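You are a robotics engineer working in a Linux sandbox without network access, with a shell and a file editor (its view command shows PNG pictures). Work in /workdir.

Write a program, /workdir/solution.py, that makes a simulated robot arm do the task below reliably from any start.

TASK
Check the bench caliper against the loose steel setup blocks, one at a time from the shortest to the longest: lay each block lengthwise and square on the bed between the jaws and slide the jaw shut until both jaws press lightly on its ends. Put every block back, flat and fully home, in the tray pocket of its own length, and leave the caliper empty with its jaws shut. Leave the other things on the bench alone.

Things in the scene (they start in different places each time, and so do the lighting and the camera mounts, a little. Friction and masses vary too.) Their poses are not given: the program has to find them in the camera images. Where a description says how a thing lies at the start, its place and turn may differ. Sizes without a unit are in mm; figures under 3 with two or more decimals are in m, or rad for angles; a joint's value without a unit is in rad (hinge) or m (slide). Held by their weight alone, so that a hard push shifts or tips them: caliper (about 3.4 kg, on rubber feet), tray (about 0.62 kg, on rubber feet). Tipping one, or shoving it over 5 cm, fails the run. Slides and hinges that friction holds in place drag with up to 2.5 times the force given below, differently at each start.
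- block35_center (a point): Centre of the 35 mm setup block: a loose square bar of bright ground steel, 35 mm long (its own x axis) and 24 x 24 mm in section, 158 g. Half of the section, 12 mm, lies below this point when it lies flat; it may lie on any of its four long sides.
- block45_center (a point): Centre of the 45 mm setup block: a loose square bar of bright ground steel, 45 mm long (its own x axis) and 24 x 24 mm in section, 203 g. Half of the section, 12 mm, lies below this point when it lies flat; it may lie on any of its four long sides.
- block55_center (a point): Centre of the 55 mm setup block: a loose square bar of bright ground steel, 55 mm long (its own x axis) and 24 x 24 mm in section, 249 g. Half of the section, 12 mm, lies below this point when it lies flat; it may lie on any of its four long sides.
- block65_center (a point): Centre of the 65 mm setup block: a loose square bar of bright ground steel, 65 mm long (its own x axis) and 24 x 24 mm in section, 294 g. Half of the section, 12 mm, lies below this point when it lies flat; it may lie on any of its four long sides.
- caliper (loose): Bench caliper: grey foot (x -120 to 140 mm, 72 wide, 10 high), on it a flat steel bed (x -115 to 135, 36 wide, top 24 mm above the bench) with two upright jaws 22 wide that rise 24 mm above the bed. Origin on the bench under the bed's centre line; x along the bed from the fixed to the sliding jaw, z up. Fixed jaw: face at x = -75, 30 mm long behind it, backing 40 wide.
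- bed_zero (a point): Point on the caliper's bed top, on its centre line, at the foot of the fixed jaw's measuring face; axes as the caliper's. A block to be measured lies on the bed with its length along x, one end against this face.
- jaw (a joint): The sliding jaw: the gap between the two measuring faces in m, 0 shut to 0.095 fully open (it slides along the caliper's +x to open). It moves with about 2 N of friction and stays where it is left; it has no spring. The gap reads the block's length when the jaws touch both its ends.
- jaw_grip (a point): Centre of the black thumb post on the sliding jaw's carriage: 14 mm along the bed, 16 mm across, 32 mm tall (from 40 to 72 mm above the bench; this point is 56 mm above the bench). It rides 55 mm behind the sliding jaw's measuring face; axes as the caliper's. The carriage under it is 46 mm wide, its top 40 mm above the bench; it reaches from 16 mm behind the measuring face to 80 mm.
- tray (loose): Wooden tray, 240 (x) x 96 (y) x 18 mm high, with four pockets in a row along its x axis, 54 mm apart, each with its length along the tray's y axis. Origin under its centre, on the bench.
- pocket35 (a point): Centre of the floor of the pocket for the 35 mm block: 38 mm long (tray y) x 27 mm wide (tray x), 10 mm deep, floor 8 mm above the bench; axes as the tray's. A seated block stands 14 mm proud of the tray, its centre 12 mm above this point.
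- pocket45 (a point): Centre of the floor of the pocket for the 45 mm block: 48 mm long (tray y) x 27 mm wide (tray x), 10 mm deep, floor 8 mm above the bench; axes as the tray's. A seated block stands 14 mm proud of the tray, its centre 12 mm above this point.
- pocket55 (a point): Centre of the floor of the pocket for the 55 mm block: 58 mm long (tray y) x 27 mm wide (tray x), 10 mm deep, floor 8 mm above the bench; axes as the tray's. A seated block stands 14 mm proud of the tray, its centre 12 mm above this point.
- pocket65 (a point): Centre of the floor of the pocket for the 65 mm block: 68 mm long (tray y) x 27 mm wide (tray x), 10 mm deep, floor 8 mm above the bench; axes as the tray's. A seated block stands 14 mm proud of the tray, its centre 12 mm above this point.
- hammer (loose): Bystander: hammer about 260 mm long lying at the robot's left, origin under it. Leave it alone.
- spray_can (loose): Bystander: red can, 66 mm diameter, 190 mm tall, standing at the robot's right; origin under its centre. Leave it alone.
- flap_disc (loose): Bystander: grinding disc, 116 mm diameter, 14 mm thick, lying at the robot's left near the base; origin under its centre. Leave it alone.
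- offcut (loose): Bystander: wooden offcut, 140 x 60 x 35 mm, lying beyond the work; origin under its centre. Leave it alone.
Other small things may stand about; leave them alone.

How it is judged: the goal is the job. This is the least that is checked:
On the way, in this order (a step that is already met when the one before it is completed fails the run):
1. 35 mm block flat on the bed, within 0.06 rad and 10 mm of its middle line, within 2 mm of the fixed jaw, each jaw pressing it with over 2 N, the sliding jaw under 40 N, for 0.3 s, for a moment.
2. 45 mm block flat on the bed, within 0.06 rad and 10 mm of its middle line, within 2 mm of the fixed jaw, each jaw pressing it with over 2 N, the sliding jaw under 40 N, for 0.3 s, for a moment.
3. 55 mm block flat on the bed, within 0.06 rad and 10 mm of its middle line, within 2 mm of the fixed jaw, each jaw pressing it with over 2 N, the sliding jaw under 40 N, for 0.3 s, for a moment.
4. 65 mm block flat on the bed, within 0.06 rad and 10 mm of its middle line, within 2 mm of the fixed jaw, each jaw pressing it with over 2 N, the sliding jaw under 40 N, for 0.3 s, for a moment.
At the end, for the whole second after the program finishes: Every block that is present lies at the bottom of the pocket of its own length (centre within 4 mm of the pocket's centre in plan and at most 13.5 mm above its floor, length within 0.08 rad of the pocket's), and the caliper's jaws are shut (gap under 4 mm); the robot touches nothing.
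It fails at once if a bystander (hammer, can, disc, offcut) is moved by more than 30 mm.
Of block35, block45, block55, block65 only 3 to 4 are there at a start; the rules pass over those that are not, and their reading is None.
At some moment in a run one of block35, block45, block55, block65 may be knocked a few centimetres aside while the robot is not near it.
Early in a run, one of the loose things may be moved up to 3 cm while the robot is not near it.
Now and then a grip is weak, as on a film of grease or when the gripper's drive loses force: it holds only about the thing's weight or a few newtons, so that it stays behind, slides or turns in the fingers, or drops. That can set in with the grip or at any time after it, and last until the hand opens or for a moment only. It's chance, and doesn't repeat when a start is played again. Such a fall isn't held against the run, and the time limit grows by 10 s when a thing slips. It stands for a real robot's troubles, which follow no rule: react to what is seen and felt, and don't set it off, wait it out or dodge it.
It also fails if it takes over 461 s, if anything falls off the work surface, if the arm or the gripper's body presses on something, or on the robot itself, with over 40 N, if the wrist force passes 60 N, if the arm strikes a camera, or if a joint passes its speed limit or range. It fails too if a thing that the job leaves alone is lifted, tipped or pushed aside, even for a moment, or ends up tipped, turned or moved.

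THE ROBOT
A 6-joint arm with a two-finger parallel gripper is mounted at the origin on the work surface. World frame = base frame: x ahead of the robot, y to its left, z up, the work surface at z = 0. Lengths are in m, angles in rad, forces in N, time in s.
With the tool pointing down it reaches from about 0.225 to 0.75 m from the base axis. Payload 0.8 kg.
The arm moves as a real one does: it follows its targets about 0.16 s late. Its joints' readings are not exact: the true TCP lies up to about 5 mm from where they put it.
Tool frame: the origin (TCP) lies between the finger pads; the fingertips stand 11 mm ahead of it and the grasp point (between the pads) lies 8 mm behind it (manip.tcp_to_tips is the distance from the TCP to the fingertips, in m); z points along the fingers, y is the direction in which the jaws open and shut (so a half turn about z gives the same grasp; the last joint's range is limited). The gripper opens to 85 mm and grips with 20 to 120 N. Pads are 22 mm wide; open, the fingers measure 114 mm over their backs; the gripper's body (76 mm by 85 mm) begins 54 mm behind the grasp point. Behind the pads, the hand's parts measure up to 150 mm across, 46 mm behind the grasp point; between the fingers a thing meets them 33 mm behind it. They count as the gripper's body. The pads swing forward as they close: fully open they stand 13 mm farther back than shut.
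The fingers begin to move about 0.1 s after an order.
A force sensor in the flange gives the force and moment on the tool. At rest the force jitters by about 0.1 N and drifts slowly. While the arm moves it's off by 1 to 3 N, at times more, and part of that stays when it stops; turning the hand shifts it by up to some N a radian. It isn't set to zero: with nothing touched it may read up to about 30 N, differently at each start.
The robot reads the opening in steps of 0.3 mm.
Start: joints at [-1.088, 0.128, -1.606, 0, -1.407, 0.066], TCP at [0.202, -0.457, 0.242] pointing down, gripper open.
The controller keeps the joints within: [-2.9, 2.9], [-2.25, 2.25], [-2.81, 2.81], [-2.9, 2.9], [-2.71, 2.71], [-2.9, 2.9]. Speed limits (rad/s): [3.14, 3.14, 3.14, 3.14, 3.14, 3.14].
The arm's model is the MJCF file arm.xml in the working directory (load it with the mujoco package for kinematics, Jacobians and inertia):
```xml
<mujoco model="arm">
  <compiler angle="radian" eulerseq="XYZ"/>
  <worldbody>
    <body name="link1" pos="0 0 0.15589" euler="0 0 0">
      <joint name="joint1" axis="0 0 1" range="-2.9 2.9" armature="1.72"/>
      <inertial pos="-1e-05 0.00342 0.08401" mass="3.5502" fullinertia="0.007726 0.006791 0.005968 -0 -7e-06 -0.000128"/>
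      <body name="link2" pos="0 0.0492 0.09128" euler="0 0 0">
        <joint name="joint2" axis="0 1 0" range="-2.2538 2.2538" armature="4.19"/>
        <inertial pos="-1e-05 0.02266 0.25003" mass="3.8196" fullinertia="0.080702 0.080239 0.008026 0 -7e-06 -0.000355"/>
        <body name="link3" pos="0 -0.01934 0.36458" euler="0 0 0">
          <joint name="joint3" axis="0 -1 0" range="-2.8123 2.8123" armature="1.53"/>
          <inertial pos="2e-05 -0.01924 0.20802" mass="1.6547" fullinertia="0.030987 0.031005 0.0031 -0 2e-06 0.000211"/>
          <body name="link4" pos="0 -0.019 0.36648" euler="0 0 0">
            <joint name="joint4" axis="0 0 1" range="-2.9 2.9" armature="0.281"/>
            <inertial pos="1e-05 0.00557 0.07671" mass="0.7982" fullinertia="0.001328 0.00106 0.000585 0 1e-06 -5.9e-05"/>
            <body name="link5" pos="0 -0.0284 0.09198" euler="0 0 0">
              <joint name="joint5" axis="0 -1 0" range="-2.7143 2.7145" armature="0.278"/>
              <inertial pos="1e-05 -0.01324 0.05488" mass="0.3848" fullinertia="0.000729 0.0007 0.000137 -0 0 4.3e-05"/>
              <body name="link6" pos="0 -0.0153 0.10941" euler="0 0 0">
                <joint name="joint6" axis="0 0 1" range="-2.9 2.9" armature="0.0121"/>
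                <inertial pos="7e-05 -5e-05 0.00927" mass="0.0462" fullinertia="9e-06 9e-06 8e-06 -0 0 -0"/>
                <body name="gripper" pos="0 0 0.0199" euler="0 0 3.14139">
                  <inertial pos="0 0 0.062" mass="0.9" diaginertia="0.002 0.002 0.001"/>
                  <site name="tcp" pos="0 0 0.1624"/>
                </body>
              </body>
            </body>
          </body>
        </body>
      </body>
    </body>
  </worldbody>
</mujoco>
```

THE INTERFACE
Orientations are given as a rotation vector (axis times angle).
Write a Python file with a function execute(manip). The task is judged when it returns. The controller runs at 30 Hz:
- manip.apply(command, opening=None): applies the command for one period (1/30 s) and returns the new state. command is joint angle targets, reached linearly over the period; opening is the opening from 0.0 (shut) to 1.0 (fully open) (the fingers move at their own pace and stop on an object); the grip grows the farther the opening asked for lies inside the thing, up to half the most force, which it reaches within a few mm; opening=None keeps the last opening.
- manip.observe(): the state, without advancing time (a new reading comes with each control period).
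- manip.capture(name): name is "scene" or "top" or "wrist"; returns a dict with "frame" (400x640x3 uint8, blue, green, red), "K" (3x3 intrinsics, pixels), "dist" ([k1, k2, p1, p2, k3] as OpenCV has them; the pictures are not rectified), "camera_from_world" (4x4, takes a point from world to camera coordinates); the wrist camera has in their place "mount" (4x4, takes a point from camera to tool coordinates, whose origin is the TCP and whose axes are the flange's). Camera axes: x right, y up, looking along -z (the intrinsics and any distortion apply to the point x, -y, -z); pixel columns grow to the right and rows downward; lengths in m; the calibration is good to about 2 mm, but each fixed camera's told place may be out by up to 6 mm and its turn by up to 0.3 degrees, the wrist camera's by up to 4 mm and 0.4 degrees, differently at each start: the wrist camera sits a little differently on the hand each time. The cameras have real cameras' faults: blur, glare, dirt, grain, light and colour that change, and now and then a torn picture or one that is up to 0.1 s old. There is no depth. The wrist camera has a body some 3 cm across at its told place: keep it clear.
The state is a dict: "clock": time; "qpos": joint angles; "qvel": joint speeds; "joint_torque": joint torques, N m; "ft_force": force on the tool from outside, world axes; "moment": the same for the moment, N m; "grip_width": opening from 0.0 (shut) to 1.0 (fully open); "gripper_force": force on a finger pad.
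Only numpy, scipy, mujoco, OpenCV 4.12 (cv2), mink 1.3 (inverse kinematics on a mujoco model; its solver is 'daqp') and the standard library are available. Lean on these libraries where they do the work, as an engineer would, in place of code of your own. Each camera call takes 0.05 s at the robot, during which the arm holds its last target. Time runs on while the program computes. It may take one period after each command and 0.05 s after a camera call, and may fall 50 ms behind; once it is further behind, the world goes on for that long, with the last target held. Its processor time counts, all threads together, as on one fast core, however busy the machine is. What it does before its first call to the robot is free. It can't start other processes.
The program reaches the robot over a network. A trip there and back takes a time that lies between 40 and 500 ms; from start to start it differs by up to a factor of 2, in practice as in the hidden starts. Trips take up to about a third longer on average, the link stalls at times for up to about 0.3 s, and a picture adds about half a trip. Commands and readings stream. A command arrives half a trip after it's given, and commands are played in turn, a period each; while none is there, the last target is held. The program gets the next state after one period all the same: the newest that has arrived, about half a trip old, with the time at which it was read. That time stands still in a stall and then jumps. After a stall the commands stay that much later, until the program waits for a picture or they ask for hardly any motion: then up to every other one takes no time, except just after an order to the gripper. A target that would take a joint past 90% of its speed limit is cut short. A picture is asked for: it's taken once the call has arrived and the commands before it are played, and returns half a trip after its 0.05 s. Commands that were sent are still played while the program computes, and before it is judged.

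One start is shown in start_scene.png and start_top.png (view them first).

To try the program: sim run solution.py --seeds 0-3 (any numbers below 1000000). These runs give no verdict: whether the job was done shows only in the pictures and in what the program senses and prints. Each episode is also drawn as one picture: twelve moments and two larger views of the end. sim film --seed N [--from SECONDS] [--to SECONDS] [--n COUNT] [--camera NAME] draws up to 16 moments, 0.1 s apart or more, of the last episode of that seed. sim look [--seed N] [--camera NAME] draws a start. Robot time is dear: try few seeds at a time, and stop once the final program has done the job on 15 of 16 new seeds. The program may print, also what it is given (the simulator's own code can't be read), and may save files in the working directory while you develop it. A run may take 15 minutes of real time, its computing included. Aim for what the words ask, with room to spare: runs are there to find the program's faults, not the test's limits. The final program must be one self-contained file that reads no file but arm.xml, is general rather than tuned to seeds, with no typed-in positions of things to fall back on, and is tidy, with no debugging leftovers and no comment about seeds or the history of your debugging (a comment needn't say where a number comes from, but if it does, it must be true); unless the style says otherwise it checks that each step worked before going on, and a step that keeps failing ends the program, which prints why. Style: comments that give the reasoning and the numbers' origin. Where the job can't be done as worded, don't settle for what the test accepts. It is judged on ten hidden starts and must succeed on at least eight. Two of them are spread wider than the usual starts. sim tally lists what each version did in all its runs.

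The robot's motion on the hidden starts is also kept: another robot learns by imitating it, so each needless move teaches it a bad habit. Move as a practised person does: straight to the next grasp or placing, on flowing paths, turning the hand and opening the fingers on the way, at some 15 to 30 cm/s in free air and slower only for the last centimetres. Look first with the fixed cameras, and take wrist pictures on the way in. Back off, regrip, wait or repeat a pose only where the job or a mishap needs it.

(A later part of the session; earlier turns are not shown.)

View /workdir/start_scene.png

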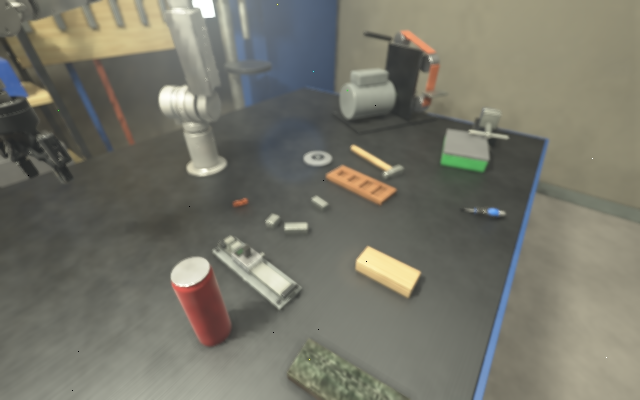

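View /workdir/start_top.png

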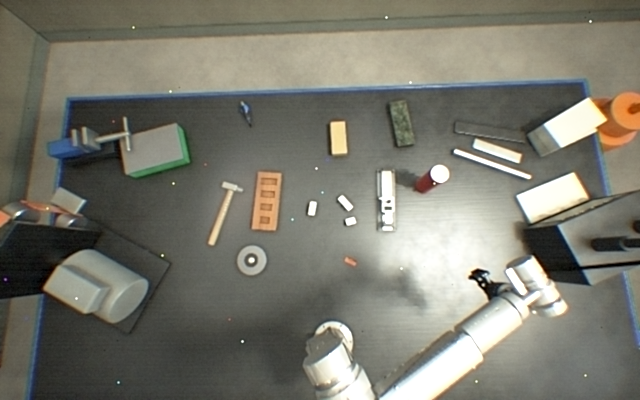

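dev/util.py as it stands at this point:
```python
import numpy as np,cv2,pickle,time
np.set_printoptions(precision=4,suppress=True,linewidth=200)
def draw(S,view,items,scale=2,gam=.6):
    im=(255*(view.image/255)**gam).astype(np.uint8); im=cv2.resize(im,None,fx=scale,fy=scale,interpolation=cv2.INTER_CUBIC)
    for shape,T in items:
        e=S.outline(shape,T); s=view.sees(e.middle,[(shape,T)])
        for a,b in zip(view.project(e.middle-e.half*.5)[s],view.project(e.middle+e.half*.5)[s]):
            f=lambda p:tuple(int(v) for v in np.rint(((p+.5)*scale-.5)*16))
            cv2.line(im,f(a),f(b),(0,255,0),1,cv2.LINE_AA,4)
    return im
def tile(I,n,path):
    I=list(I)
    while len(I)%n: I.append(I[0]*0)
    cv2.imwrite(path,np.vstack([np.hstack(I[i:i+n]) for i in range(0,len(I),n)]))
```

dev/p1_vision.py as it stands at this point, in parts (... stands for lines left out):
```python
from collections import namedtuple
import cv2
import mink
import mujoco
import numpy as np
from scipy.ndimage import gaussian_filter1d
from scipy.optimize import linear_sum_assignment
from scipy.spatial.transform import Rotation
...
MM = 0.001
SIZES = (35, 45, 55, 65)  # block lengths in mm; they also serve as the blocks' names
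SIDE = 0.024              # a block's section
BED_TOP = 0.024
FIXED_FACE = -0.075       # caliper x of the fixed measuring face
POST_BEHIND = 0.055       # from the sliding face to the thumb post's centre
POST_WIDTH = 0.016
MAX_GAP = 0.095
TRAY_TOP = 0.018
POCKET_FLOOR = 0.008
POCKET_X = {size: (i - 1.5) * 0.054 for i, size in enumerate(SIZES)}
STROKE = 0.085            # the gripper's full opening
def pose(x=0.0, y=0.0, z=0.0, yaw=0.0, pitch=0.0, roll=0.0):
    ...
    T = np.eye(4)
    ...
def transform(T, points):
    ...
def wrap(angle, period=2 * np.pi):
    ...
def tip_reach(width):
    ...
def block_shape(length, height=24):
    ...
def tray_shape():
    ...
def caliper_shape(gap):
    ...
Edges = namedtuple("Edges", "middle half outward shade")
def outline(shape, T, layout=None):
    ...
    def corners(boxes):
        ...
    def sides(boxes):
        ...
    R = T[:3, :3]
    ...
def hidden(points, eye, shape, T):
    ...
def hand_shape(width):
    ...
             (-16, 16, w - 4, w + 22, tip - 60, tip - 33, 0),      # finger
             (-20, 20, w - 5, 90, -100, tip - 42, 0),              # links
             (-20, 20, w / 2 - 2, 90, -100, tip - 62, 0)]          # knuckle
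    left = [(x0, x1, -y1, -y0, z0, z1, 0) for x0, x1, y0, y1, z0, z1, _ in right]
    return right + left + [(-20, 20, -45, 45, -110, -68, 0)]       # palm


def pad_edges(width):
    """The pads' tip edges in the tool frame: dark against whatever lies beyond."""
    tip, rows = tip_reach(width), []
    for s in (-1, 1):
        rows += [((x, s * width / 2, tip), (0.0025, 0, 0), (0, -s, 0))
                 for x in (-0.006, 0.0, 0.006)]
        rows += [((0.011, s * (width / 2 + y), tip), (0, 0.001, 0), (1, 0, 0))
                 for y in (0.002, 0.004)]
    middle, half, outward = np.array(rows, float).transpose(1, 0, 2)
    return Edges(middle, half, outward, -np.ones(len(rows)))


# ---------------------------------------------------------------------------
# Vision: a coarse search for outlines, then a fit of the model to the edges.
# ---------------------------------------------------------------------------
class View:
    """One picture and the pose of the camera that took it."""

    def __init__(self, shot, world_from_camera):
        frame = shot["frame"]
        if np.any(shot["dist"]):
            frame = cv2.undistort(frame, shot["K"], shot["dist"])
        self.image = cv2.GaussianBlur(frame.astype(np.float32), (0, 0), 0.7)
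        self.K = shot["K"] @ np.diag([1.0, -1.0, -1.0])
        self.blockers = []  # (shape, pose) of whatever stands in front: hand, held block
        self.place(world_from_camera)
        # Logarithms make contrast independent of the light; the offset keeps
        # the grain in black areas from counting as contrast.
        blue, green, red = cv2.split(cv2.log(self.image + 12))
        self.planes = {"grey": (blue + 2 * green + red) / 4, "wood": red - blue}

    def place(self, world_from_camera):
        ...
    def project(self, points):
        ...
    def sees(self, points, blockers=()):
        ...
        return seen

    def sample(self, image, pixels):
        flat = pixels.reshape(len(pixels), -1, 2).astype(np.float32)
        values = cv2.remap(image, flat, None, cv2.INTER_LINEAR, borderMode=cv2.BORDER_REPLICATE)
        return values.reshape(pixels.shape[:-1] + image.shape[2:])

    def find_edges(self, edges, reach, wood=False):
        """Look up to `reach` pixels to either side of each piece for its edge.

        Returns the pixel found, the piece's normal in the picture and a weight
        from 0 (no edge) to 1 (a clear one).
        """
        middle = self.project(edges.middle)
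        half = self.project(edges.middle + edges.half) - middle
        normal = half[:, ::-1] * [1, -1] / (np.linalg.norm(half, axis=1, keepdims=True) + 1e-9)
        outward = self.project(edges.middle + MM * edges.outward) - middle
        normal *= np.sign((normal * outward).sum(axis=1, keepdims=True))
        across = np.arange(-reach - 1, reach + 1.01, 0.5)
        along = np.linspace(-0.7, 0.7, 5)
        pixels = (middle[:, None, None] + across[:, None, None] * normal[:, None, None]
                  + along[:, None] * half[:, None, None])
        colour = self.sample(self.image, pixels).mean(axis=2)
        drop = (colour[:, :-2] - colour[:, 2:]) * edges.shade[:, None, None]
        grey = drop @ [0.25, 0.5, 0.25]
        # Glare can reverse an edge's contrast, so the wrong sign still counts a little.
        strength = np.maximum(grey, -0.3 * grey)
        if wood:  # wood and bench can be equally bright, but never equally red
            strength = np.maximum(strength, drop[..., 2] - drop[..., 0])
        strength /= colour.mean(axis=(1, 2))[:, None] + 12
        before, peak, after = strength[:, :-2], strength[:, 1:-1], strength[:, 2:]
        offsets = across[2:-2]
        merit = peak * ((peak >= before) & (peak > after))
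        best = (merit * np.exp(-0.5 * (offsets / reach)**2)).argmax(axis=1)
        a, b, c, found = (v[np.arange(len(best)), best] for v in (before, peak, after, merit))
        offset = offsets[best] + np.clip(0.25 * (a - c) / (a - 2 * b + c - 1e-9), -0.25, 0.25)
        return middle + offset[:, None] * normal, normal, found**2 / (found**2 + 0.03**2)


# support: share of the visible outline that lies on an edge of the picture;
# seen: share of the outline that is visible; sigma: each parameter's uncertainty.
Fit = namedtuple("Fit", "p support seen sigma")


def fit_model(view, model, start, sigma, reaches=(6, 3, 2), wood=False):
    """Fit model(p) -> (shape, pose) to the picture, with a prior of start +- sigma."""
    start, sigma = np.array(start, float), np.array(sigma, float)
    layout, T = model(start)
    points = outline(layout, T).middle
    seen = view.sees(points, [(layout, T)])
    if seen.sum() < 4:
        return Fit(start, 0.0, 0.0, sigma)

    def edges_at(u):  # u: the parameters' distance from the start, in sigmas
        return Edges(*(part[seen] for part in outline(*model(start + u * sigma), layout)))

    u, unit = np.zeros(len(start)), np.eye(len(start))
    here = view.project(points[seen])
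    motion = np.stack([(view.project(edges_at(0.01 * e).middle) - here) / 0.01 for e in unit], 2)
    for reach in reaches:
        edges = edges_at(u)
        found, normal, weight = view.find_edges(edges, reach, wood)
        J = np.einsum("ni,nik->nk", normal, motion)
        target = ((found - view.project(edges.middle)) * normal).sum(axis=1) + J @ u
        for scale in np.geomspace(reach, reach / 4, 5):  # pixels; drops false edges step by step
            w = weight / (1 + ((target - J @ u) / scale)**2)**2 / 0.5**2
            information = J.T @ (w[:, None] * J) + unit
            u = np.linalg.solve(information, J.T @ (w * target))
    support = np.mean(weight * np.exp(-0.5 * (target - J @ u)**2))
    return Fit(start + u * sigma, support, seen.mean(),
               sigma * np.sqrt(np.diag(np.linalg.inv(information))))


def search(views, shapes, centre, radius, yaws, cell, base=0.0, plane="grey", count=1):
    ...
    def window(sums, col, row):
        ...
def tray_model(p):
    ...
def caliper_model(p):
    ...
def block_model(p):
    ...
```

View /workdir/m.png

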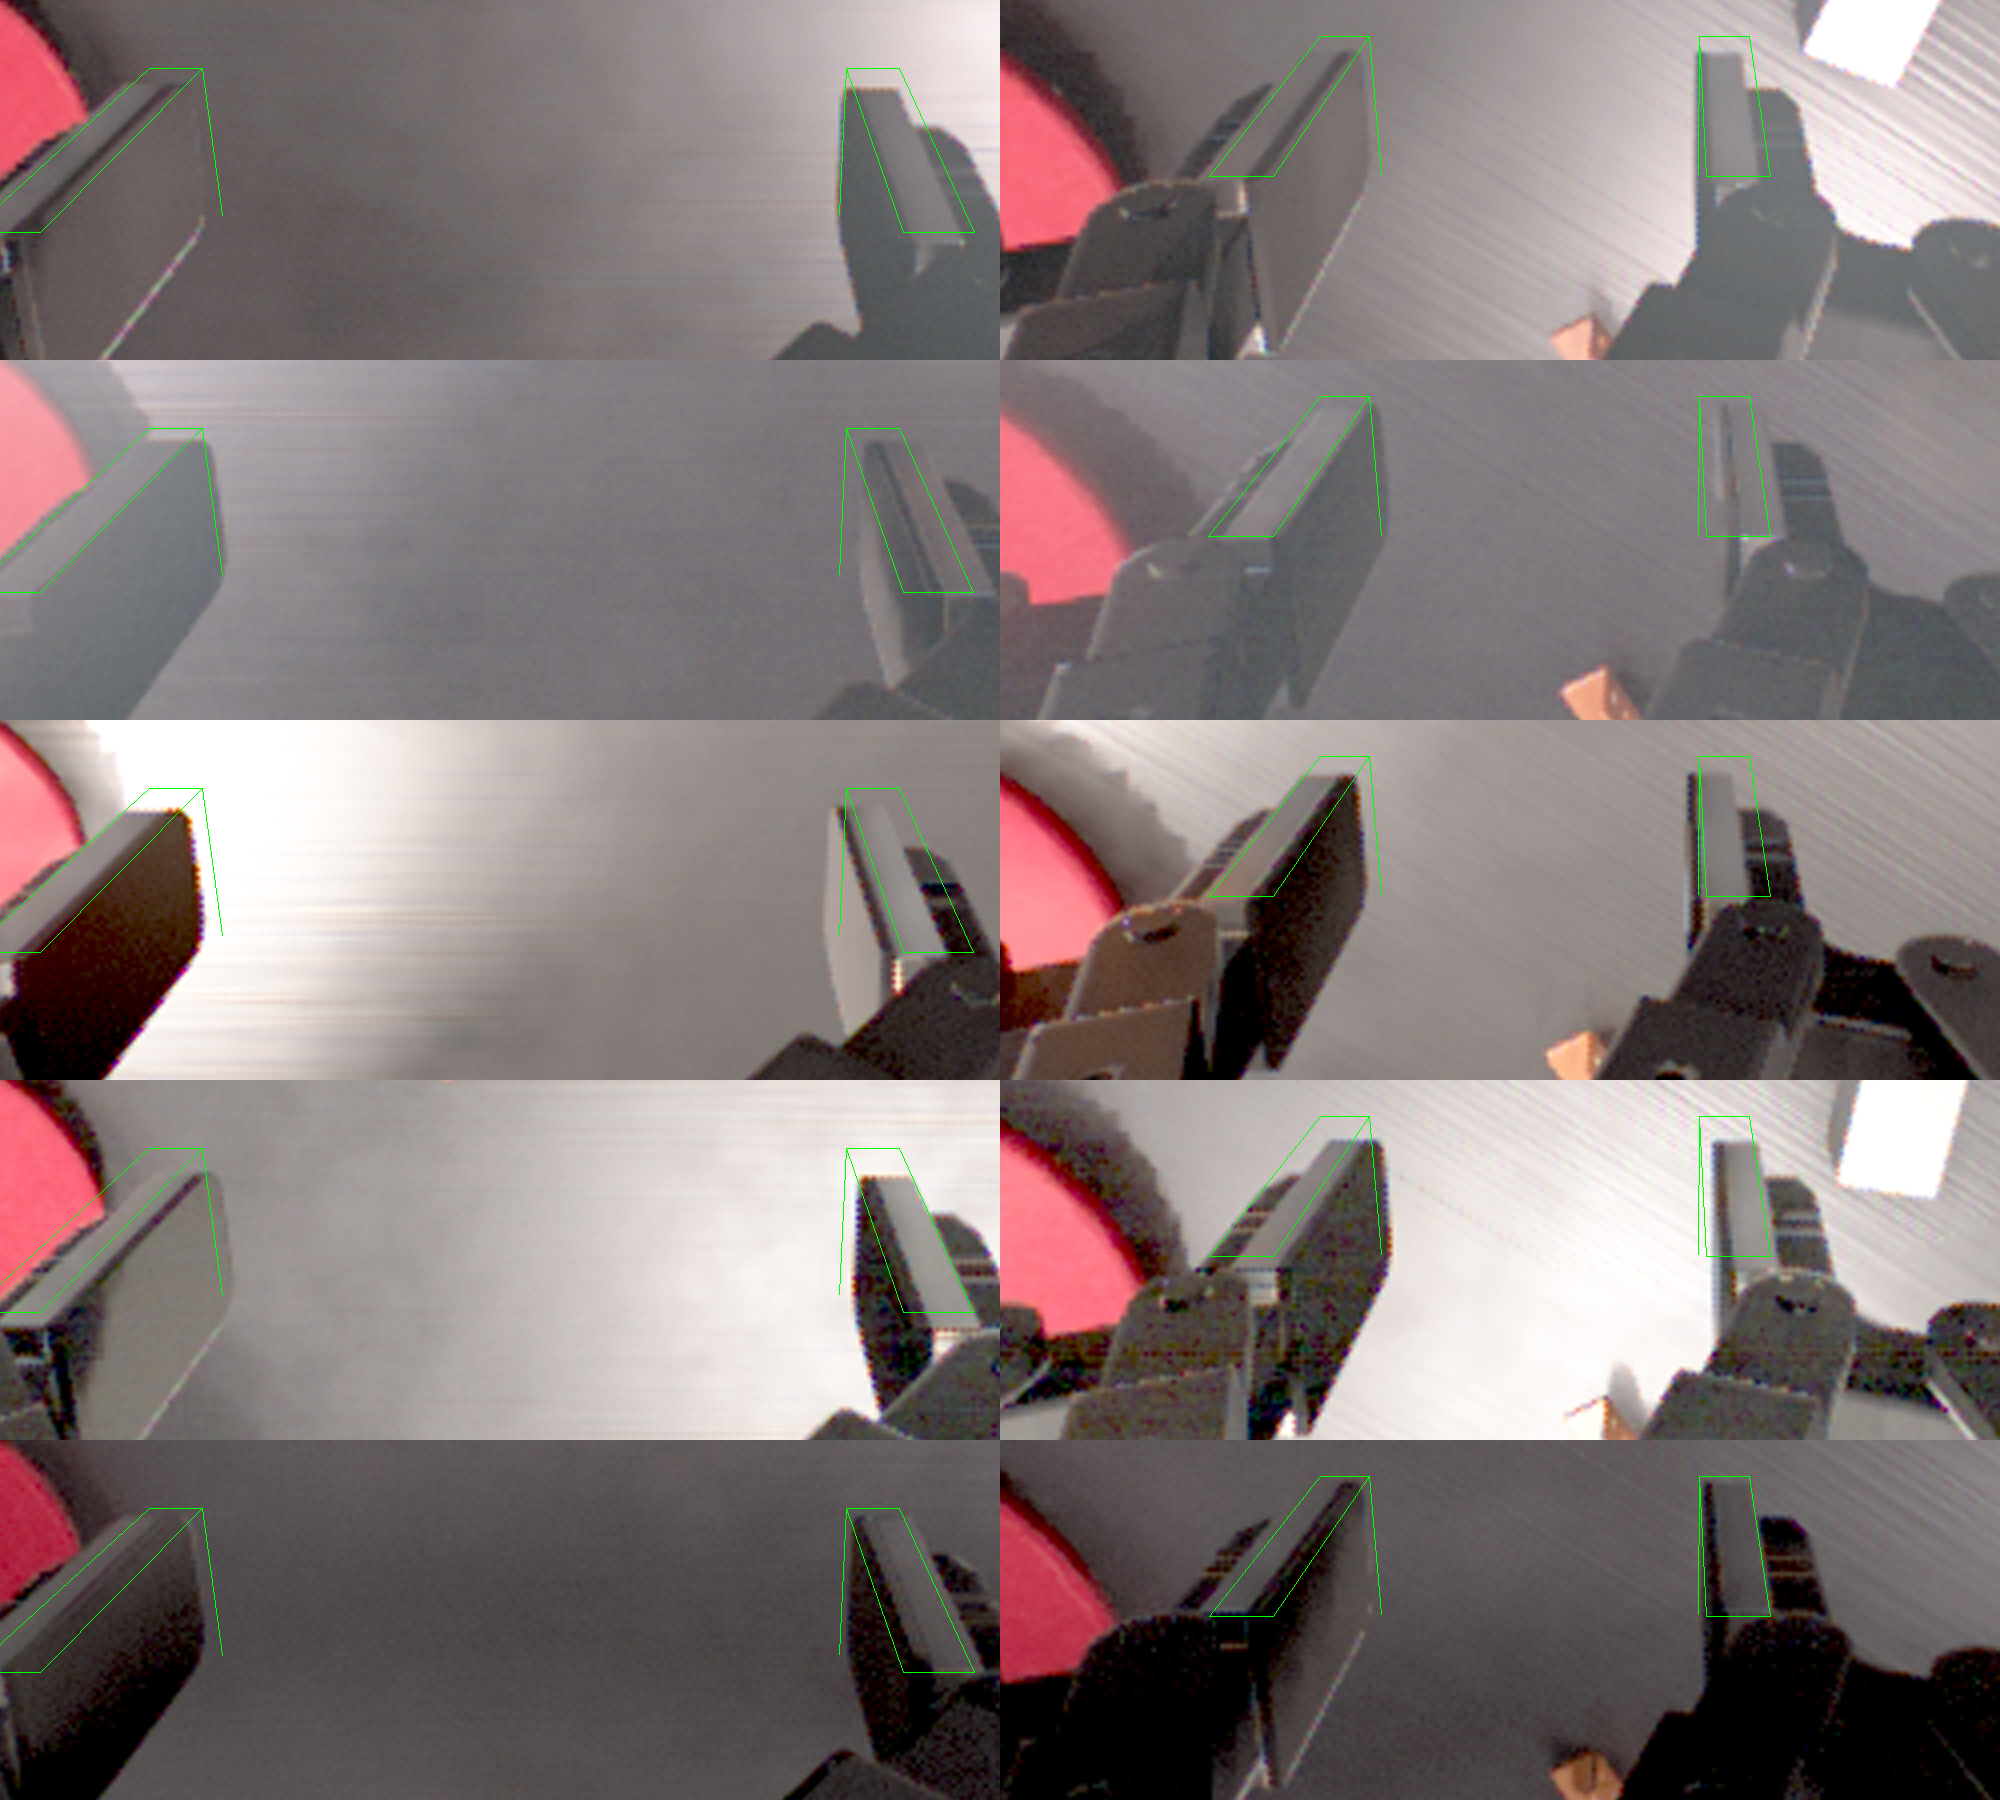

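```bash
cd /workdir; cat > dev/t3.py <<'E'
from util import *
import p1_vision as S
from p1_vision import *
from scipy.optimize import minimize
def padpts(w,g):
    xf,inner,rub,thick,rear=g
    t=tip_reach(w)/MM; w=w/2/MM; rows=[]
    for s in(-1,1):
        rows+=[((x,s*(w+inner),t),(1,0,0),(0,-s,0),0) for x in np.linspace(-8,8,8)]
        rows+=[((xf,s*(w+y),t),(0,1,0),(1,0,0),0) for y in np.linspace(1,5,6)]
        rows+=[((xf,s*(w+rub),t-z),(0,0,1),(0,s,0),1) for z in np.linspace(3,33,8)]
        rows+=[((xf,s*(w+thick),t-z),(0,0,1),(0,-s,0),1) for z in np.linspace(17,33,5)]
    rows+=[((rear,-(w+inner),t-z),(0,0,1),(0,1,0),0) for z in np.linspace(4,24,6)]
    return [np.array([r[k] for r in rows],float) for k in range(4)]
def score(D,shifts,g):
    v,w,gx,gy=D; P,A,B,sg=padpts(w,g); P=P*MM
    p=v.project(P); a=v.project(P+A*MM)-p; n=a[:,::-1]*[1,-1]/np.linalg.norm(a,axis=1)[:,None]; n*=np.sign((n*(v.project(P+B*MM)-p)).sum(1))[:,None]
    px=v.project(P[None]-shifts[:,None]*MM)
    r=v.sample(gx,px)*n[:,0]+v.sample(gy,px)*n[:,1]
    r=np.where(sg>0,np.maximum(r,0),np.maximum(r,-.5*r))
    return np.sqrt(r+.05).sum(1)
data={}
G=np.stack(np.meshgrid(np.arange(-6,6.1,.5),np.arange(-6,6.1,.5),np.arange(-6,6.1,1)),-1).reshape(-1,3)
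for s in range(8,13):
    o,l=pickle.load(open(f'data/sv_{s}.pkl','rb')); data[s]=[]
    for c in o[4:8]:
        v=View(c,c['mount']); I=v.planes['grey']; data[s].append((v,c['state']['grip_width']*STROKE,cv2.Sobel(I,-1,1,0),cv2.Sobel(I,-1,0,1)))
g=np.array([11,0,1.5,6.5,-11.])
for it in range(4):
    sh={}
    for s in data:
        sc=[score(D,G,g) for D in data[s]]
        x0=G[sum(sc).argmax()]
        sh[s]=minimize(lambda x:-sum(score(D,x[None],g)[0] for D in data[s]),x0,method='Nelder-Mead',options=dict(initial_simplex=x0+np.r_[np.zeros((1,3)),np.eye(3)*.4])).x
        if it in(0,3): print(s,[G[k.argmax()] for k in sc],sh[s])
    r=minimize(lambda g:-sum(score(D,sh[s][None],g)[0] for s in data for D in data[s]),g,method='Nelder-Mead',options=dict(initial_simplex=g+np.r_[np.zeros((1,5)),np.eye(5)*.5],maxfev=200)); g=r.x; print(g,r.fun)
E
python dev/t3.py
```

```text
8 [array([-0.5,  1. ,  6. ]), array([-0.5,  1. ,  6. ]), array([-0.5,  1. ,  6. ]), array([-1. ,  0.5,  6. ])] [-0.5001  0.8506  6.1532]
9 [array([-1., -2.,  4.]), array([-0.5, -2. ,  4. ]), array([-1.5, -2.5,  5. ]), array([-1., -2.,  5.])] [-0.8791 -2.1354  4.5528]
10 [array([1.5, 2. , 2. ]), array([1., 2., 3.]), array([1.5, 2. , 2. ]), array([1.5, 2. , 3. ])] [1.2704 1.8835 2.7512]
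11 [array([ 2. , -1.5,  4. ]), array([ 2. , -1.5,  3. ]), array([ 1.5, -2. ,  4. ]), array([ 2. , -1.5,  3. ])] [ 1.8523 -1.6512  3.6574]
12 [array([-2.5,  0. ,  5. ]), array([-2.5,  0. ,  6. ]), array([-2.5, -0.5,  6. ]), array([-3.5, -0.5,  6. ])] [-2.6675 -0.2368  6.621 ]
[10.8247 -0.2647  1.5795  6.8094 -9.1963] -1486.189790641216
[10.7819 -0.2286  1.618   6.8806 -9.2745] -1492.7040662297143
[10.8003 -0.1932  1.6188  6.9073 -9.2742] -1495.1932696932895
8 [array([-0.5,  1. ,  6. ]), array([-0.5,  1. ,  6. ]), array([0., 1., 5.]), array([0., 1., 4.])] [-0.4242  0.9421  5.5877]
9 [array([-0.5, -2. ,  3. ]), array([-0.5, -2. ,  4. ]), array([-0.5, -2. ,  4. ]), array([-1., -2.,  5.])] [-0.6329 -2.0774  3.8475]
10 [array([1.5, 2. , 2. ]), array([1.5, 2. , 2. ]), array([1.5, 2. , 2. ]), array([1., 2., 3.])] [1.4809 1.9786 2.1275]
11 [array([ 2. , -1.5,  4. ]), array([ 2. , -1.5,  2. ]), array([ 2.5, -1.5,  2. ]), array([ 2. , -1.5,  3. ])] [ 1.9759 -1.544   3.2014]
12 [array([-2.,  0.,  5.]), array([-2.,  0.,  6.]), array([-2.,  0.,  6.]), array([-2.,  0.,  5.])] [-2.461  -0.2064  6.2585]
[10.783  -0.1602  1.6523  6.9733 -9.3457] -1496.7260878263965
```

```bash
cd /workdir; python - <<'E'
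s=open('dev/p1_vision.py').read()
a=s.index('def pad_edges'); b=s.index('# ----',a)
s=s[:a]+'''def pad_edges(width):
    """Edges of the finger pads in the tool frame, as measured in wrist pictures.

    Shade -1 marks borders between two parts of the finger, which always look
    the same; shade 0 marks the silhouette, whose contrast depends on the bench.
    """
    w, tip, rows = width / 2 / MM, tip_reach(width) / MM, []
    along_x, along_y, along_z = np.eye(3)
    for s in (-1, 1):
        rows += [((x, s * (w - 0.2), tip), along_x, -s * along_y, 0)
                 for x in np.linspace(-8, 8, 8)]    # tip, gripping side
        rows += [((10.8, s * (w + y), tip), along_y, along_x, 0)
                 for y in np.linspace(1, 5, 6)]     # tip, camera's side
        rows += [((10.8, s * (w + 1.65), tip - z), along_z, s * along_y, -1)
                 for z in np.linspace(3, 33, 8)]    # black rubber against grey pad
        rows += [((10.8, s * (w + 7.0), tip - z), along_z, -s * along_y, -1)
                 for z in np.linspace(17, 33, 5)]   # black finger against grey pad
    rows += [((-9.3, 0.2 - w, tip - z), along_z, along_y, 0)
             for z in np.linspace(4, 24, 6)]        # the one far edge that shows
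    middle, half, outward, shade = map(np.array, zip(*rows))
    return Edges(middle * MM, half * MM, outward, shade)


'''+s[b:]
s=s.replace('''self.planes = {"grey": (blue + 2 * green + red) / 4, "wood": red - blue}''','''self.planes = {"grey": (blue + 2 * green + red) / 4, "red": red, "wood": red - blue}''')
a=s.index('        middle = self.project(edges.middle)'); b=s.index('        across =')
body=s[a:b]
s=s[:a]+'        middle, half, normal = self.project_edges(edges)\n'+s[b:]
s=s.replace('    def find_edges(','''    def project_edges(self, edges):
        """Each piece's middle, half-length vector and outward normal in the picture."""
'''+body+'''        return middle, half, normal

    def find_edges(''')
a=s.index('    points = outline(layout, T).middle'); b=s.index('    motion =')
s=s[:a]+'''    edges = outline(layout, T)
    seen = view.sees(edges.middle, [(layout, T), *blockers])
    if seen.sum() < 4:
        return Fit(start, 0.0, 0.0, sigma)
    # A wooden wall that faces the camera looks like the top: the edge that shows is its foot.
    facing = ((view.eye - edges.middle) * edges.outward).sum(axis=1) > 0
    sink = np.outer(wood & facing & (edges.shade > 0), [0, 0, TRAY_TOP - MM])

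    def edges_at(u):  # u: the parameters' distance from the start, in sigmas
        middle, *rest = outline(*model(start + u * sigma), layout)
        return Edges(*(part[seen] for part in (middle - sink, *rest)))

    u, unit = np.zeros(len(start)), np.eye(len(start))
    here = view.project(edges_at(u).middle)
'''+s[b:]
s=s.replace("reaches=(6, 3, 2), wood=False):","reaches=(6, 3, 2), wood=False, blockers=()):")
s+='''

class WristCamera:
    """The wrist camera, which finds its own place on the hand from the finger pads.

    Its told place may be 4 mm out, on top of 2 mm for the calibration, while a
    pocket leaves 1.5 mm. Every picture of the empty hand votes on a grid of shifts.
    """

    def __init__(self):
        grid = np.meshgrid(np.arange(-6, 6.1, 0.5), np.arange(-6, 6.1, 0.5), np.arange(-4, 10.1))
        self.shifts = np.stack(grid, axis=-1).reshape(-1, 3) * MM
        self.votes = np.zeros(len(self.shifts))
        self.shift = np.zeros(3)

    def calibrate(self, view, width):
        """`view` is placed in the tool frame."""
        edges = pad_edges(width)
        normal = view.project_edges(edges)[2]
        grey = view.planes["grey"]
        gradient = cv2.merge([cv2.Sobel(grey, -1, 1, 0), cv2.Sobel(grey, -1, 0, 1)])
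        pixels = view.project(edges.middle - self.shifts[:, None])
        rise = np.einsum("snk,nk->sn", view.sample(gradient, pixels), normal)
        rise = np.maximum(rise, np.where(edges.shade, 0, -0.5) * rise)
        self.votes += np.sqrt(rise + 0.05).sum(axis=1)  # the root favours many edges over one
        keep = np.argsort(self.votes)[-3000:]           # later pictures need only the plausible
        self.shifts, self.votes = self.shifts[keep], self.votes[keep]
        self.shift = np.average(self.shifts, 0, np.exp((self.votes - self.votes[-1]) / 1.5))

    def view(self, shot, tool, width, empty):
        view = View(shot, shot["mount"])
        if empty:
            self.calibrate(view, width)
        view.place(tool @ pose(*self.shift) @ shot["mount"])
        view.blockers.append((hand_shape(width), tool))
        return view
'''
open('dev/p1_vision.py','w').write(s)
E
cat > dev/p2_arm.py <<'E'


# ---------------------------------------------------------------------------
# Motion
# ---------------------------------------------------------------------------
PERIOD = 1 / 30
FREE_SPEED = 0.28   # m/s in free air
TURN_SPEED = 1.6    # rad/s; with the base's share the last joint stays under its 3.14
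RAMP = 0.45         # s to reach FREE_SPEED: about 1 m/s^2 at most, a tenth of gravity
POINT_DOWN = pose(roll=np.pi)


def hand_pose(target):
    """Tool pose for a target (x, y, z, yaw, pitch); pitch 0 points straight down."""
    return pose(*target) @ POINT_DOWN


def progress(t, duration, ramp):
    """Share of a leg covered at time t: cosine ramps around a constant speed."""
    def run_up(t):
        u = np.clip(t / ramp, 0, 1)
        return ramp * (u - np.sin(np.pi * u) / np.pi) / 2 + max(t - ramp, 0)
    return (run_up(t) - run_up(t - duration + ramp)) / (duration - ramp)


class Arm:
    """Straight, blended hand motions on top of the joint interface."""

    def __init__(self, manip):
        model = mujoco.MjModel.from_xml_path("arm.xml")
        self.commanded, self.measured = mink.Configuration(model), mink.Configuration(model)
        self.task = mink.FrameTask("tcp", "site", position_cost=1.0, orientation_cost=0.3)
        self.manip = manip
        self.state = manip.observe()
        self.commanded.update(self.state["qpos"])
        T = self.tool
        self.target = np.array([*T[:3, 3], np.arctan2(T[1, 0], T[0, 0]), 0.0])
        self.opening = STROKE

    @property
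    def tool(self):
        self.measured.update(self.state["qpos"])
        return self.measured.get_transform_frame_to_world("tcp", "site").as_matrix()

    @property
    def width(self):
        return self.state["grip_width"] * STROKE

    @property
    def force(self):
        return np.array(self.state["ft_force"])

    def step(self, target=None):
        """One control period, toward a new target or holding the last."""
        if target is not None:
            self.target = target
            self.task.set_target(mink.SE3.from_matrix(hand_pose(target)))
            for _ in range(2):
                velocity = mink.solve_ik(self.commanded, [self.task], 1.0, "daqp", damping=1e-6)
                self.commanded.integrate_inplace(velocity, 1.0)
        self.state = self.manip.apply(self.commanded.q, self.opening / STROKE)

    def move(self, *legs, stop=None):
        """Follow legs of (target, speed); each speeds up while the one before slows down.

        Brakes and returns False as soon as stop() is true.
        """
        origin = previous = self.target
        plan, end, last_ramp = [], 0.0, 0.0
        for target, speed in legs:
            delta = np.asarray(target) - previous
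            travel = max(np.linalg.norm(delta[:3]) / speed, np.abs(delta[3:]).max() / TURN_SPEED)
            ramp = np.clip(np.sqrt(travel * RAMP * speed / FREE_SPEED), 0.12, RAMP)
            duration = max(travel, ramp) + ramp
            begin = end - min(ramp, last_ramp)
            plan.append((delta, begin, duration, ramp))
            previous, end, last_ramp = previous + delta, begin + duration, ramp
        t, rate, stopped = 0.0, 1.0, False
        while t < end and rate > 0:
            t += rate * PERIOD
            before = self.target
            self.step(origin + sum(d * progress(t - t0, T, r) for d, t0, T, r in plan))
            stopped = stopped or bool(stop and stop())
            if stopped:  # brake at 1.2 m/s^2
                speed = np.linalg.norm((self.target - before) * [1, 1, 1, 0.15, 0.15]) / PERIOD
                rate *= 1 - 1.2 * PERIOD / (speed + 1e-9)
        return not stopped

    def wait(self, seconds, until=None):
        """Hold still. Time is the robot's own, which stands still while the link stalls."""
        deadline = self.state["clock"] + seconds
        while self.state["clock"] < deadline:
            if until and until():
                return True
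            self.step()
        return False

    def lag(self):
        """Distance from the reported hand to its target, a turn counting at 0.1 m radius."""
        error = np.linalg.inv(hand_pose(self.target)) @ self.tool
        return np.linalg.norm(error[:3, 3]) + 0.1 * Rotation.from_matrix(error[:3, :3]).magnitude()
E
cat > dev/p3_exp.py <<'E'


def execute(manip):
    np.set_printoptions(precision=4,suppress=True,linewidth=200)
    arm=Arm(manip); cam=WristCamera()
    def fixed(n):
        c=manip.capture(n); return View(c,np.linalg.inv(c['camera_from_world']))
    def look(empty=True):
        arm.wait(1.5,lambda:arm.lag()<.0006)
        c=manip.capture('wrist'); arm.state=manip.observe(); return cam.view(c,arm.tool,arm.width,empty)
    V=[fixed('top'),fixed('scene')]; C=np.array([.5,0])
    tr=search(V,[tray_shape()[:1]],C,.4,np.arange(-.6,.6,.08),.006,plane='wood')[0]
    ca=[c for c in search(V,[caliper_shape(0)[:2]],C,.4,np.arange(-.6,.6,.07),.005,count=6) if abs(c[2]-tr[2])>.1][0]
    arm.opening=.042
    arm.move(([.5,min(0,ca[2]/2),.28,0,0],.28))
    v=look(); G=np.arange(0,.096,.004)
    a=search([v],[caliper_shape(g) for g in G],np.array(ca[1:3]),.03,ca[3]+np.arange(-2,3)*.03,.002)[0]
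    f=fit_model(v,caliper_model,[a[1],a[2],0,a[3],0,0,G[a[4]]],[.005,.005,.004,.03,.005,.005,.005]); cal=f.p; print('cal',f,cam.shift)
    B=[]
    for b in search([v],[block_shape(k) for k in SIZES],C,.22,np.arange(0,3.14,.13),.002,base=.012,count=8):
        f=fit_model(v,block_model,[b[1],b[2],.012+cal[2],b[3],0,0,SIZES[b[4]]*MM],[.004,.004,.0003,.1,.001,.001,.008],(4,2,2)); print(b[0],f.p,f.support,f.seen)
        if f.support>.8: B.append(f.p)
    b=min(B,key=lambda p:p[6]); size=min(SIZES,key=lambda k:abs(k*MM-b[6])); L=size*MM; b[6]=L
    def at(x,z,w): return np.r_[transform(pose(*cal[:6]),[x,0,z])+[0,0,tip_reach(w)],cal[3],0]
    def calfit(v,sg=.004):
        f=fit_model(v,caliper_model,cal,[.004,.004,.003,.02,.005,.005,sg]); print('cal',f.p,f.support,f.seen,cam.shift); return f.p
    P=FIXED_FACE+POST_BEHIND
    arm.move((at(P+cal[6],.1,.016),.28)); cal=calfit(look())
    arm.move((at(P+cal[6],.054,.016),.12)); arm.opening=.013; arm.wait(1)
    cal[6]=L+.014; arm.move((at(P+cal[6],.054,.016),.06)); arm.opening=.042; arm.wait(.5)
    yaw=wrap(b[3],np.pi)
    arm.move((at(P+cal[6],.1,.016),.2),([b[0],b[1],.08,yaw,0],.28))
    f=fit_model(look(),block_model,b,[.004,.004,.002,.1,.001,.001,.0001],(8,4,2)); b=f.p; print('blk',f); yaw=wrap(b[3],np.pi)
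    arm.move(([b[0],b[1],cal[2]+.012+tip_reach(.024),yaw,0],.12)); arm.opening=.020; arm.wait(1)
    X=FIXED_FACE+L/2+.005
    arm.move(([b[0],b[1],.11,yaw,0],.25),(at(X,.1,.024),.28))
    def held(v):
        T=arm.tool@POINT_DOWN
        m=lambda p:(block_shape(size),T@pose(*p))
        f=fit_model(v,m,[0,0,-tip_reach(.024),0,0,0],[.002,.001,.002,.01,.02,.003],(8,4,2)); print('held',f); v.blockers.append(m(f.p)); return f.p
    v=look(False); h=held(v); cal=calfit(v,.0005)
    def touch(tg):
        arm.move((tg+[0,0,.005,0,0],.1)); arm.wait(.7); f0=arm.force
        arm.move((tg-[0,0,.006,0,0],.002),stop=lambda:(arm.force-f0)[2]>6); arm.wait(.7); print('touch',arm.target[2]-tg[2],arm.tool[2,3]-tg[2],arm.force-f0,arm.state['clock'])
    touch(at(X,.036,.024)); arm.opening=.042; arm.wait(.6); cal=calfit(look())
    arm.move((at(X,.058,.024),.15),(at(P+cal[6],.054,.016),.2)); arm.wait(.6); f0=arm.force; arm.opening=.013; arm.wait(1)
    ax=pose(*cal[:6])[:3,0]
    arm.move((at(P+L+.004,.054,.016),.03),(at(P+L-.008,.054,.016),.002),stop=lambda:(arm.force-f0)@ax>10); arm.wait(1.5)
    print('press',(arm.target-at(P+L,.054,.016))[:3]@ax,(arm.tool[:3,3]-at(P+L,.054,.016)[:3])@ax,arm.force-f0,arm.state['clock'])
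    cal[6]=L+.02; arm.move((at(P+cal[6],.054,.016),.06)); arm.opening=.042; arm.wait(.5)
    X=FIXED_FACE+L/2
    arm.move((at(X,.058,.024),.2),(at(X,.036,.024),.1)); v=look(); cal=calfit(v); held(v)
    arm.opening=.02; arm.wait(1)
    tray=np.array([tr[1],tr[2],cal[2],tr[3],0,0])
    def pk(z): return np.r_[transform(pose(*tray),[POCKET_X[size],0,z])+[0,0,tip_reach(.024)],tray[3]+np.pi/2,0]
    arm.move((at(X,.1,.024),.2),(pk(.065),.28)); v=look(False); h=held(v)
    a=search([v],[tray_shape()],tray[:2],.035,tray[3]+np.arange(-3,4)*.03,.002,plane='red')[0]
    f=fit_model(v,tray_model,[a[1],a[2],tray[2],a[3],0,0],[.005,.005,.004,.03,.005,.005],wood=True); tray=f.p; print('tray',f)
    off=np.r_[pose(yaw=tray[3]+np.pi/2)[:2,:2]@h[:2],0,0,0]
    arm.move((pk(.04)-off,.1)); touch(pk(.03)-off)
    if arm.target[2]<pk(.025)[2]: touch(pk(.02)-off)
    arm.opening=.042; arm.wait(.5); arm.move((pk(.08),.2)); look()
E
cat > dev/rec.py <<'E'


_execute=execute
def execute(manip):
    import pickle,traceback,builtins
    np.set_printoptions(precision=4,suppress=True,linewidth=200)
    caps=[];log=[];notes=[]
    class M:
        tcp_to_tips=manip.tcp_to_tips
        def observe(s): return manip.observe()
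        def apply(s,q,opening=None):
            st=manip.apply(q,opening); log.append((np.array(q),opening,st)); return st
        def capture(s,n):
            c=manip.capture(n); caps.append(dict(c,name=n,state=manip.observe(),tick=len(log))); return c
    g=globals(); fm=g['fit_model']
    def fit(view,model,start,*a,**k):
        f=fm(view,model,start,*a,**k)
        notes.append(dict(cap=len(caps)-1,name=model.__name__,start=np.array(start),fit=tuple(np.copy(x) for x in f),item=model(f.p),P=view.P,eye=view.eye,blockers=list(view.blockers)+list(k.get('blockers',()))))
        return f
    g['fit_model']=fit
    g['print']=lambda *a:builtins.print(f"[{manip.observe()['clock']:.1f} #{len(caps)-1}]",*a)
    try: _execute(M())
    except Exception: builtins.print(traceback.format_exc())
    finally:
        k=int(abs(caps[0]['camera_from_world'][0,3])*1e8); builtins.print('REC',k)
        pickle.dump((caps,log,notes),open(f'data/rec_{k}.pkl','wb'))
E
cat > dev/go.sh <<'E'
#!/bin/bash
# usage: go.sh program seeds
cd /workdir; sim run $1 --seeds $2 > dev/last.txt 2>&1
python - <<'P'
import re,os
t=open('dev/last.txt').read(); s=None
for l in t.splitlines():
    m=re.match(r'seed (\d+):',l)
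    if m: s=m.group(1)
    m=re.search(r'REC (\d+)',l)
    if m and os.path.exists(f'data/rec_{m.group(1)}.pkl'): os.replace(f'data/rec_{m.group(1)}.pkl',f'data/r{s}.pkl')
print(t)
P
cat dev/last.txt >> dev/all.txt
E
chmod +x dev/go.sh; cat dev/p1_vision.py dev/p2_arm.py dev/p3_exp.py dev/rec.py > dev/exp.py; time dev/go.sh dev/exp.py 0-1
```

```text
seed 0: stopped at 12.60 s: the force at the wrist passed 60 N (12.6 s, 0.27 s of it while the program computed)
  peaks (forces smoothed over 0.04 s; joint_speed as a share of its limit): {'wrist_N': 61.35, 'joint_speed': 0.2}
  printed:
    [4.5 #2] cal Fit(p=array([ 0.5678, -0.2245, -0.0058, -0.1896, -0.0012,  0.0041,  0.0637]), support=np.float64(0.8135059546591258), seen=np.float64(0.8307692307692308), sigma=array([0.0002, 0.0002, 0.0006, 0.0014, 0.0037, 0.003 , 0.0003])) [ 0.0014 -0.0019  0.0049]
    [4.6 #2] 0.864626407623291 [ 0.6767 -0.0295  0.0062  0.3634  0.     -0.      0.0651] 0.9912683276881998 1.0
    [4.6 #2] 0.8530998229980469 [0.6051 0.0296 0.0062 1.1428 0.     0.     0.045 ] 0.9836794027669128 1.0
    [4.6 #2] 0.7992895245552063 [ 0.5197 -0.0287  0.0062  1.6671  0.     -0.      0.0553] 0.9790141477457697 1.0
    [4.6 #2] 0.649562418460846 [ 0.6838  0.2161  0.0062  1.6804  0.     -0.      0.0495] 0.6853843388347547 1.0
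    [4.6 #2] 0.6333025693893433 [ 0.6201 -0.2272  0.0062  2.9638  0.     -0.      0.0401] 0.8382096376220978 1.0
    [4.6 #2] 0.614112913608551 [ 0.4709 -0.2127  0.0062  2.9558  0.     -0.      0.0365] 0.7894007567695742 1.0
    [4.6 #2] 0.6043857336044312 [ 0.6829 -0.2471  0.0062  1.3883 -0.      0.      0.0364] 0.6778543188429363 1.0
    [4.6 #2] 0.5657563209533691 [ 0.5665 -0.225   0.0062  1.3532 -0.      0.      0.0364] 0.6744257310603274 1.0
    [7.2 #3] cal [ 0.5653 -0.225  -0.0064 -0.1868 -0.003   0.0028  0.0633] 0.7398543564026326 0.55 [ 0.0013 -0.0019  0.0051]
    [11.6 #4] blk Fit(p=array([ 0.619 , -0.2246,  0.0061,  2.7397,  0.    ,  0.    ,  0.045 ]), support=np.float64(0.24724979036896821), seen=np.float64(1.0), sigma=array([0.0006, 0.0004, 0.0017, 0.0157, 0.001 , 0.001 , 0.0001]))
    REC 2856771
seed 1: ran (63.16 s, 0.21 s of it while the program computed)
  peaks (forces smoothed over 0.04 s; joint_speed as a share of its limit): {'wrist_N': 12.7, 'joint_speed': 0.37}
  printed:
    [4.5 #2] cal Fit(p=array([ 0.5824,  0.3969, -0.0048, -0.0453, -0.002 , -0.0051,  0.0657]), support=np.float64(0.36020998449195346), seen=np.float64(0.47692307692307695), sigma=array([0.0008, 0.0026, 0.0024, 0.0052, 0.0046, 0.0043, 0.0026])) [0.0011 0.0023 0.004 ]
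    [4.6 #2] 0.8502231240272522 [0.62   0.0494 0.0071 2.596  0.     0.     0.0353] 0.9866284082758839 1.0
    [4.6 #2] 0.8403640985488892 [ 0.5237 -0.0637  0.0072  0.672   0.      0.      0.0445] 0.9888003924853153 1.0
    [4.6 #2] 0.8305570483207703 [ 0.5353  0.0589  0.0071  0.2937 -0.     -0.      0.0646] 0.9728579213388943 1.0
    [4.6 #2] 0.7130186557769775 [ 0.5811  0.194   0.0072  0.2189 -0.      0.      0.0537] 0.800069049782888 1.0
    [4.6 #2] 0.5550824999809265 [0.5417 0.1743 0.0072 1.925  0.     0.     0.0332] 0.6120699074985283 1.0
    [4.6 #2] 0.5528212189674377 [ 0.2226 -0.1062  0.0072  1.17    0.      0.      0.045 ] 0.0 0.0
    [4.6 #2] 0.5509212613105774 [ 0.7186 -0.0122  0.0072  1.6144  0.      0.      0.0582] 0.9879373978032666 0.45
    [4.6 #2] 0.536562442779541 [0.6728 0.2039 0.0072 1.5299 0.     0.     0.0466] 0.478117383915204 1.0
    [7.7 #3] cal [ 0.582   0.3943 -0.0031 -0.0157 -0.0032 -0.0054  0.0682] 0.14698378338525842 0.48846153846153845 [0.001  0.0023 0.004 ]
    [13.7 #4] blk Fit(p=array([0.6174, 0.0499, 0.0047, 2.5889, 0.    , 0.    , 0.035 ]), support=np.float64(0.9200184511718575), seen=np.float64(1.0), sigma=array([0.0004, 0.0004, 0.0013, 0.0168, 0.001 , 0.001 , 0.0001]))
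    [19.0 #5] held Fit(p=array([ 0.0006,  0.0004, -0.0111,  0.0004,  0.0009, -0.0001]), support=np.float64(0.789427373113129), seen=np.float64(0.3125), sigma=array([0.0009, 0.0004, 0.0018, 0.0092, 0.0197, 0.003 ]))
    [19.0 #5] cal [ 0.5808  0.3962  0.0001 -0.0157 -0.0035 -0.0063  0.049 ] 0.1367451114991449 0.5115384615384615 [0.0012 0.0024 0.0036]
    [24.8 #5] touch -0.0017337058776024927 -0.00010493818152664675 [-1.6416 -0.9628 10.1317] 24.75
    [27.4 #6] cal [ 0.5805  0.396   0.     -0.0081 -0.0037 -0.0075  0.0485] 0.1348854723247756 0.4846153846153846 [0.0012 0.0025 0.0035]
    [38.0 #6] press -0.00799999999999998 -0.00798962239973255 [ 0.2975 -0.8228  0.2227] 37.9917
    [41.4 #7] cal [ 0.5802  0.395   0.0004  0.0049 -0.0035 -0.0099  0.054 ] 0.11247687090371988 0.49615384615384617 [0.0012 0.0025 0.0035]
    [41.4 #7] held Fit(p=array([-0.0006,  0.0008, -0.0104, -0.    , -0.0007, -0.0001]), support=np.float64(0.1888307506828144), seen=np.float64(0.8125), sigma=array([0.0009, 0.0004, 0.0015, 0.0099, 0.0197, 0.003 ]))
    [47.0 #8] held Fit(p=array([ 0.0005,  0.0011, -0.0109,  0.0013,  0.0005, -0.0001]), support=np.float64(0.4708924684680597), seen=np.float64(0.3125), sigma=array([0.0009, 0.0003, 0.0018, 0.0097, 0.0197, 0.003 ]))
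    [47.0 #8] tray Fit(p=array([ 0.5051, -0.3134, -0.0012, -0.0289, -0.0093, -0.0054]), support=np.float64(0.749870920674177), seen=np.float64(0.75), sigma=array([0.0001, 0.0001, 0.0002, 0.0012, 0.0022, 0.003 ]))
    [54.8 #8] touch -0.005999999999999998 -0.005987274099788248 [-0.7648 -0.4084 -0.2823] 54.7833
    [59.4 #8] touch -0.0006670392109358117 0.0006420775924699564 [-2.6162  3.0536 11.0075] 59.35
    REC 5042298
seed 0 drawn, picture: /workdir/pics/film_8_0.png
seed 1 drawn, picture: /workdir/pics/film_8_1.png
2 run


real	1m49.108s
user	0m0.094s
sys	0m0.029s
```

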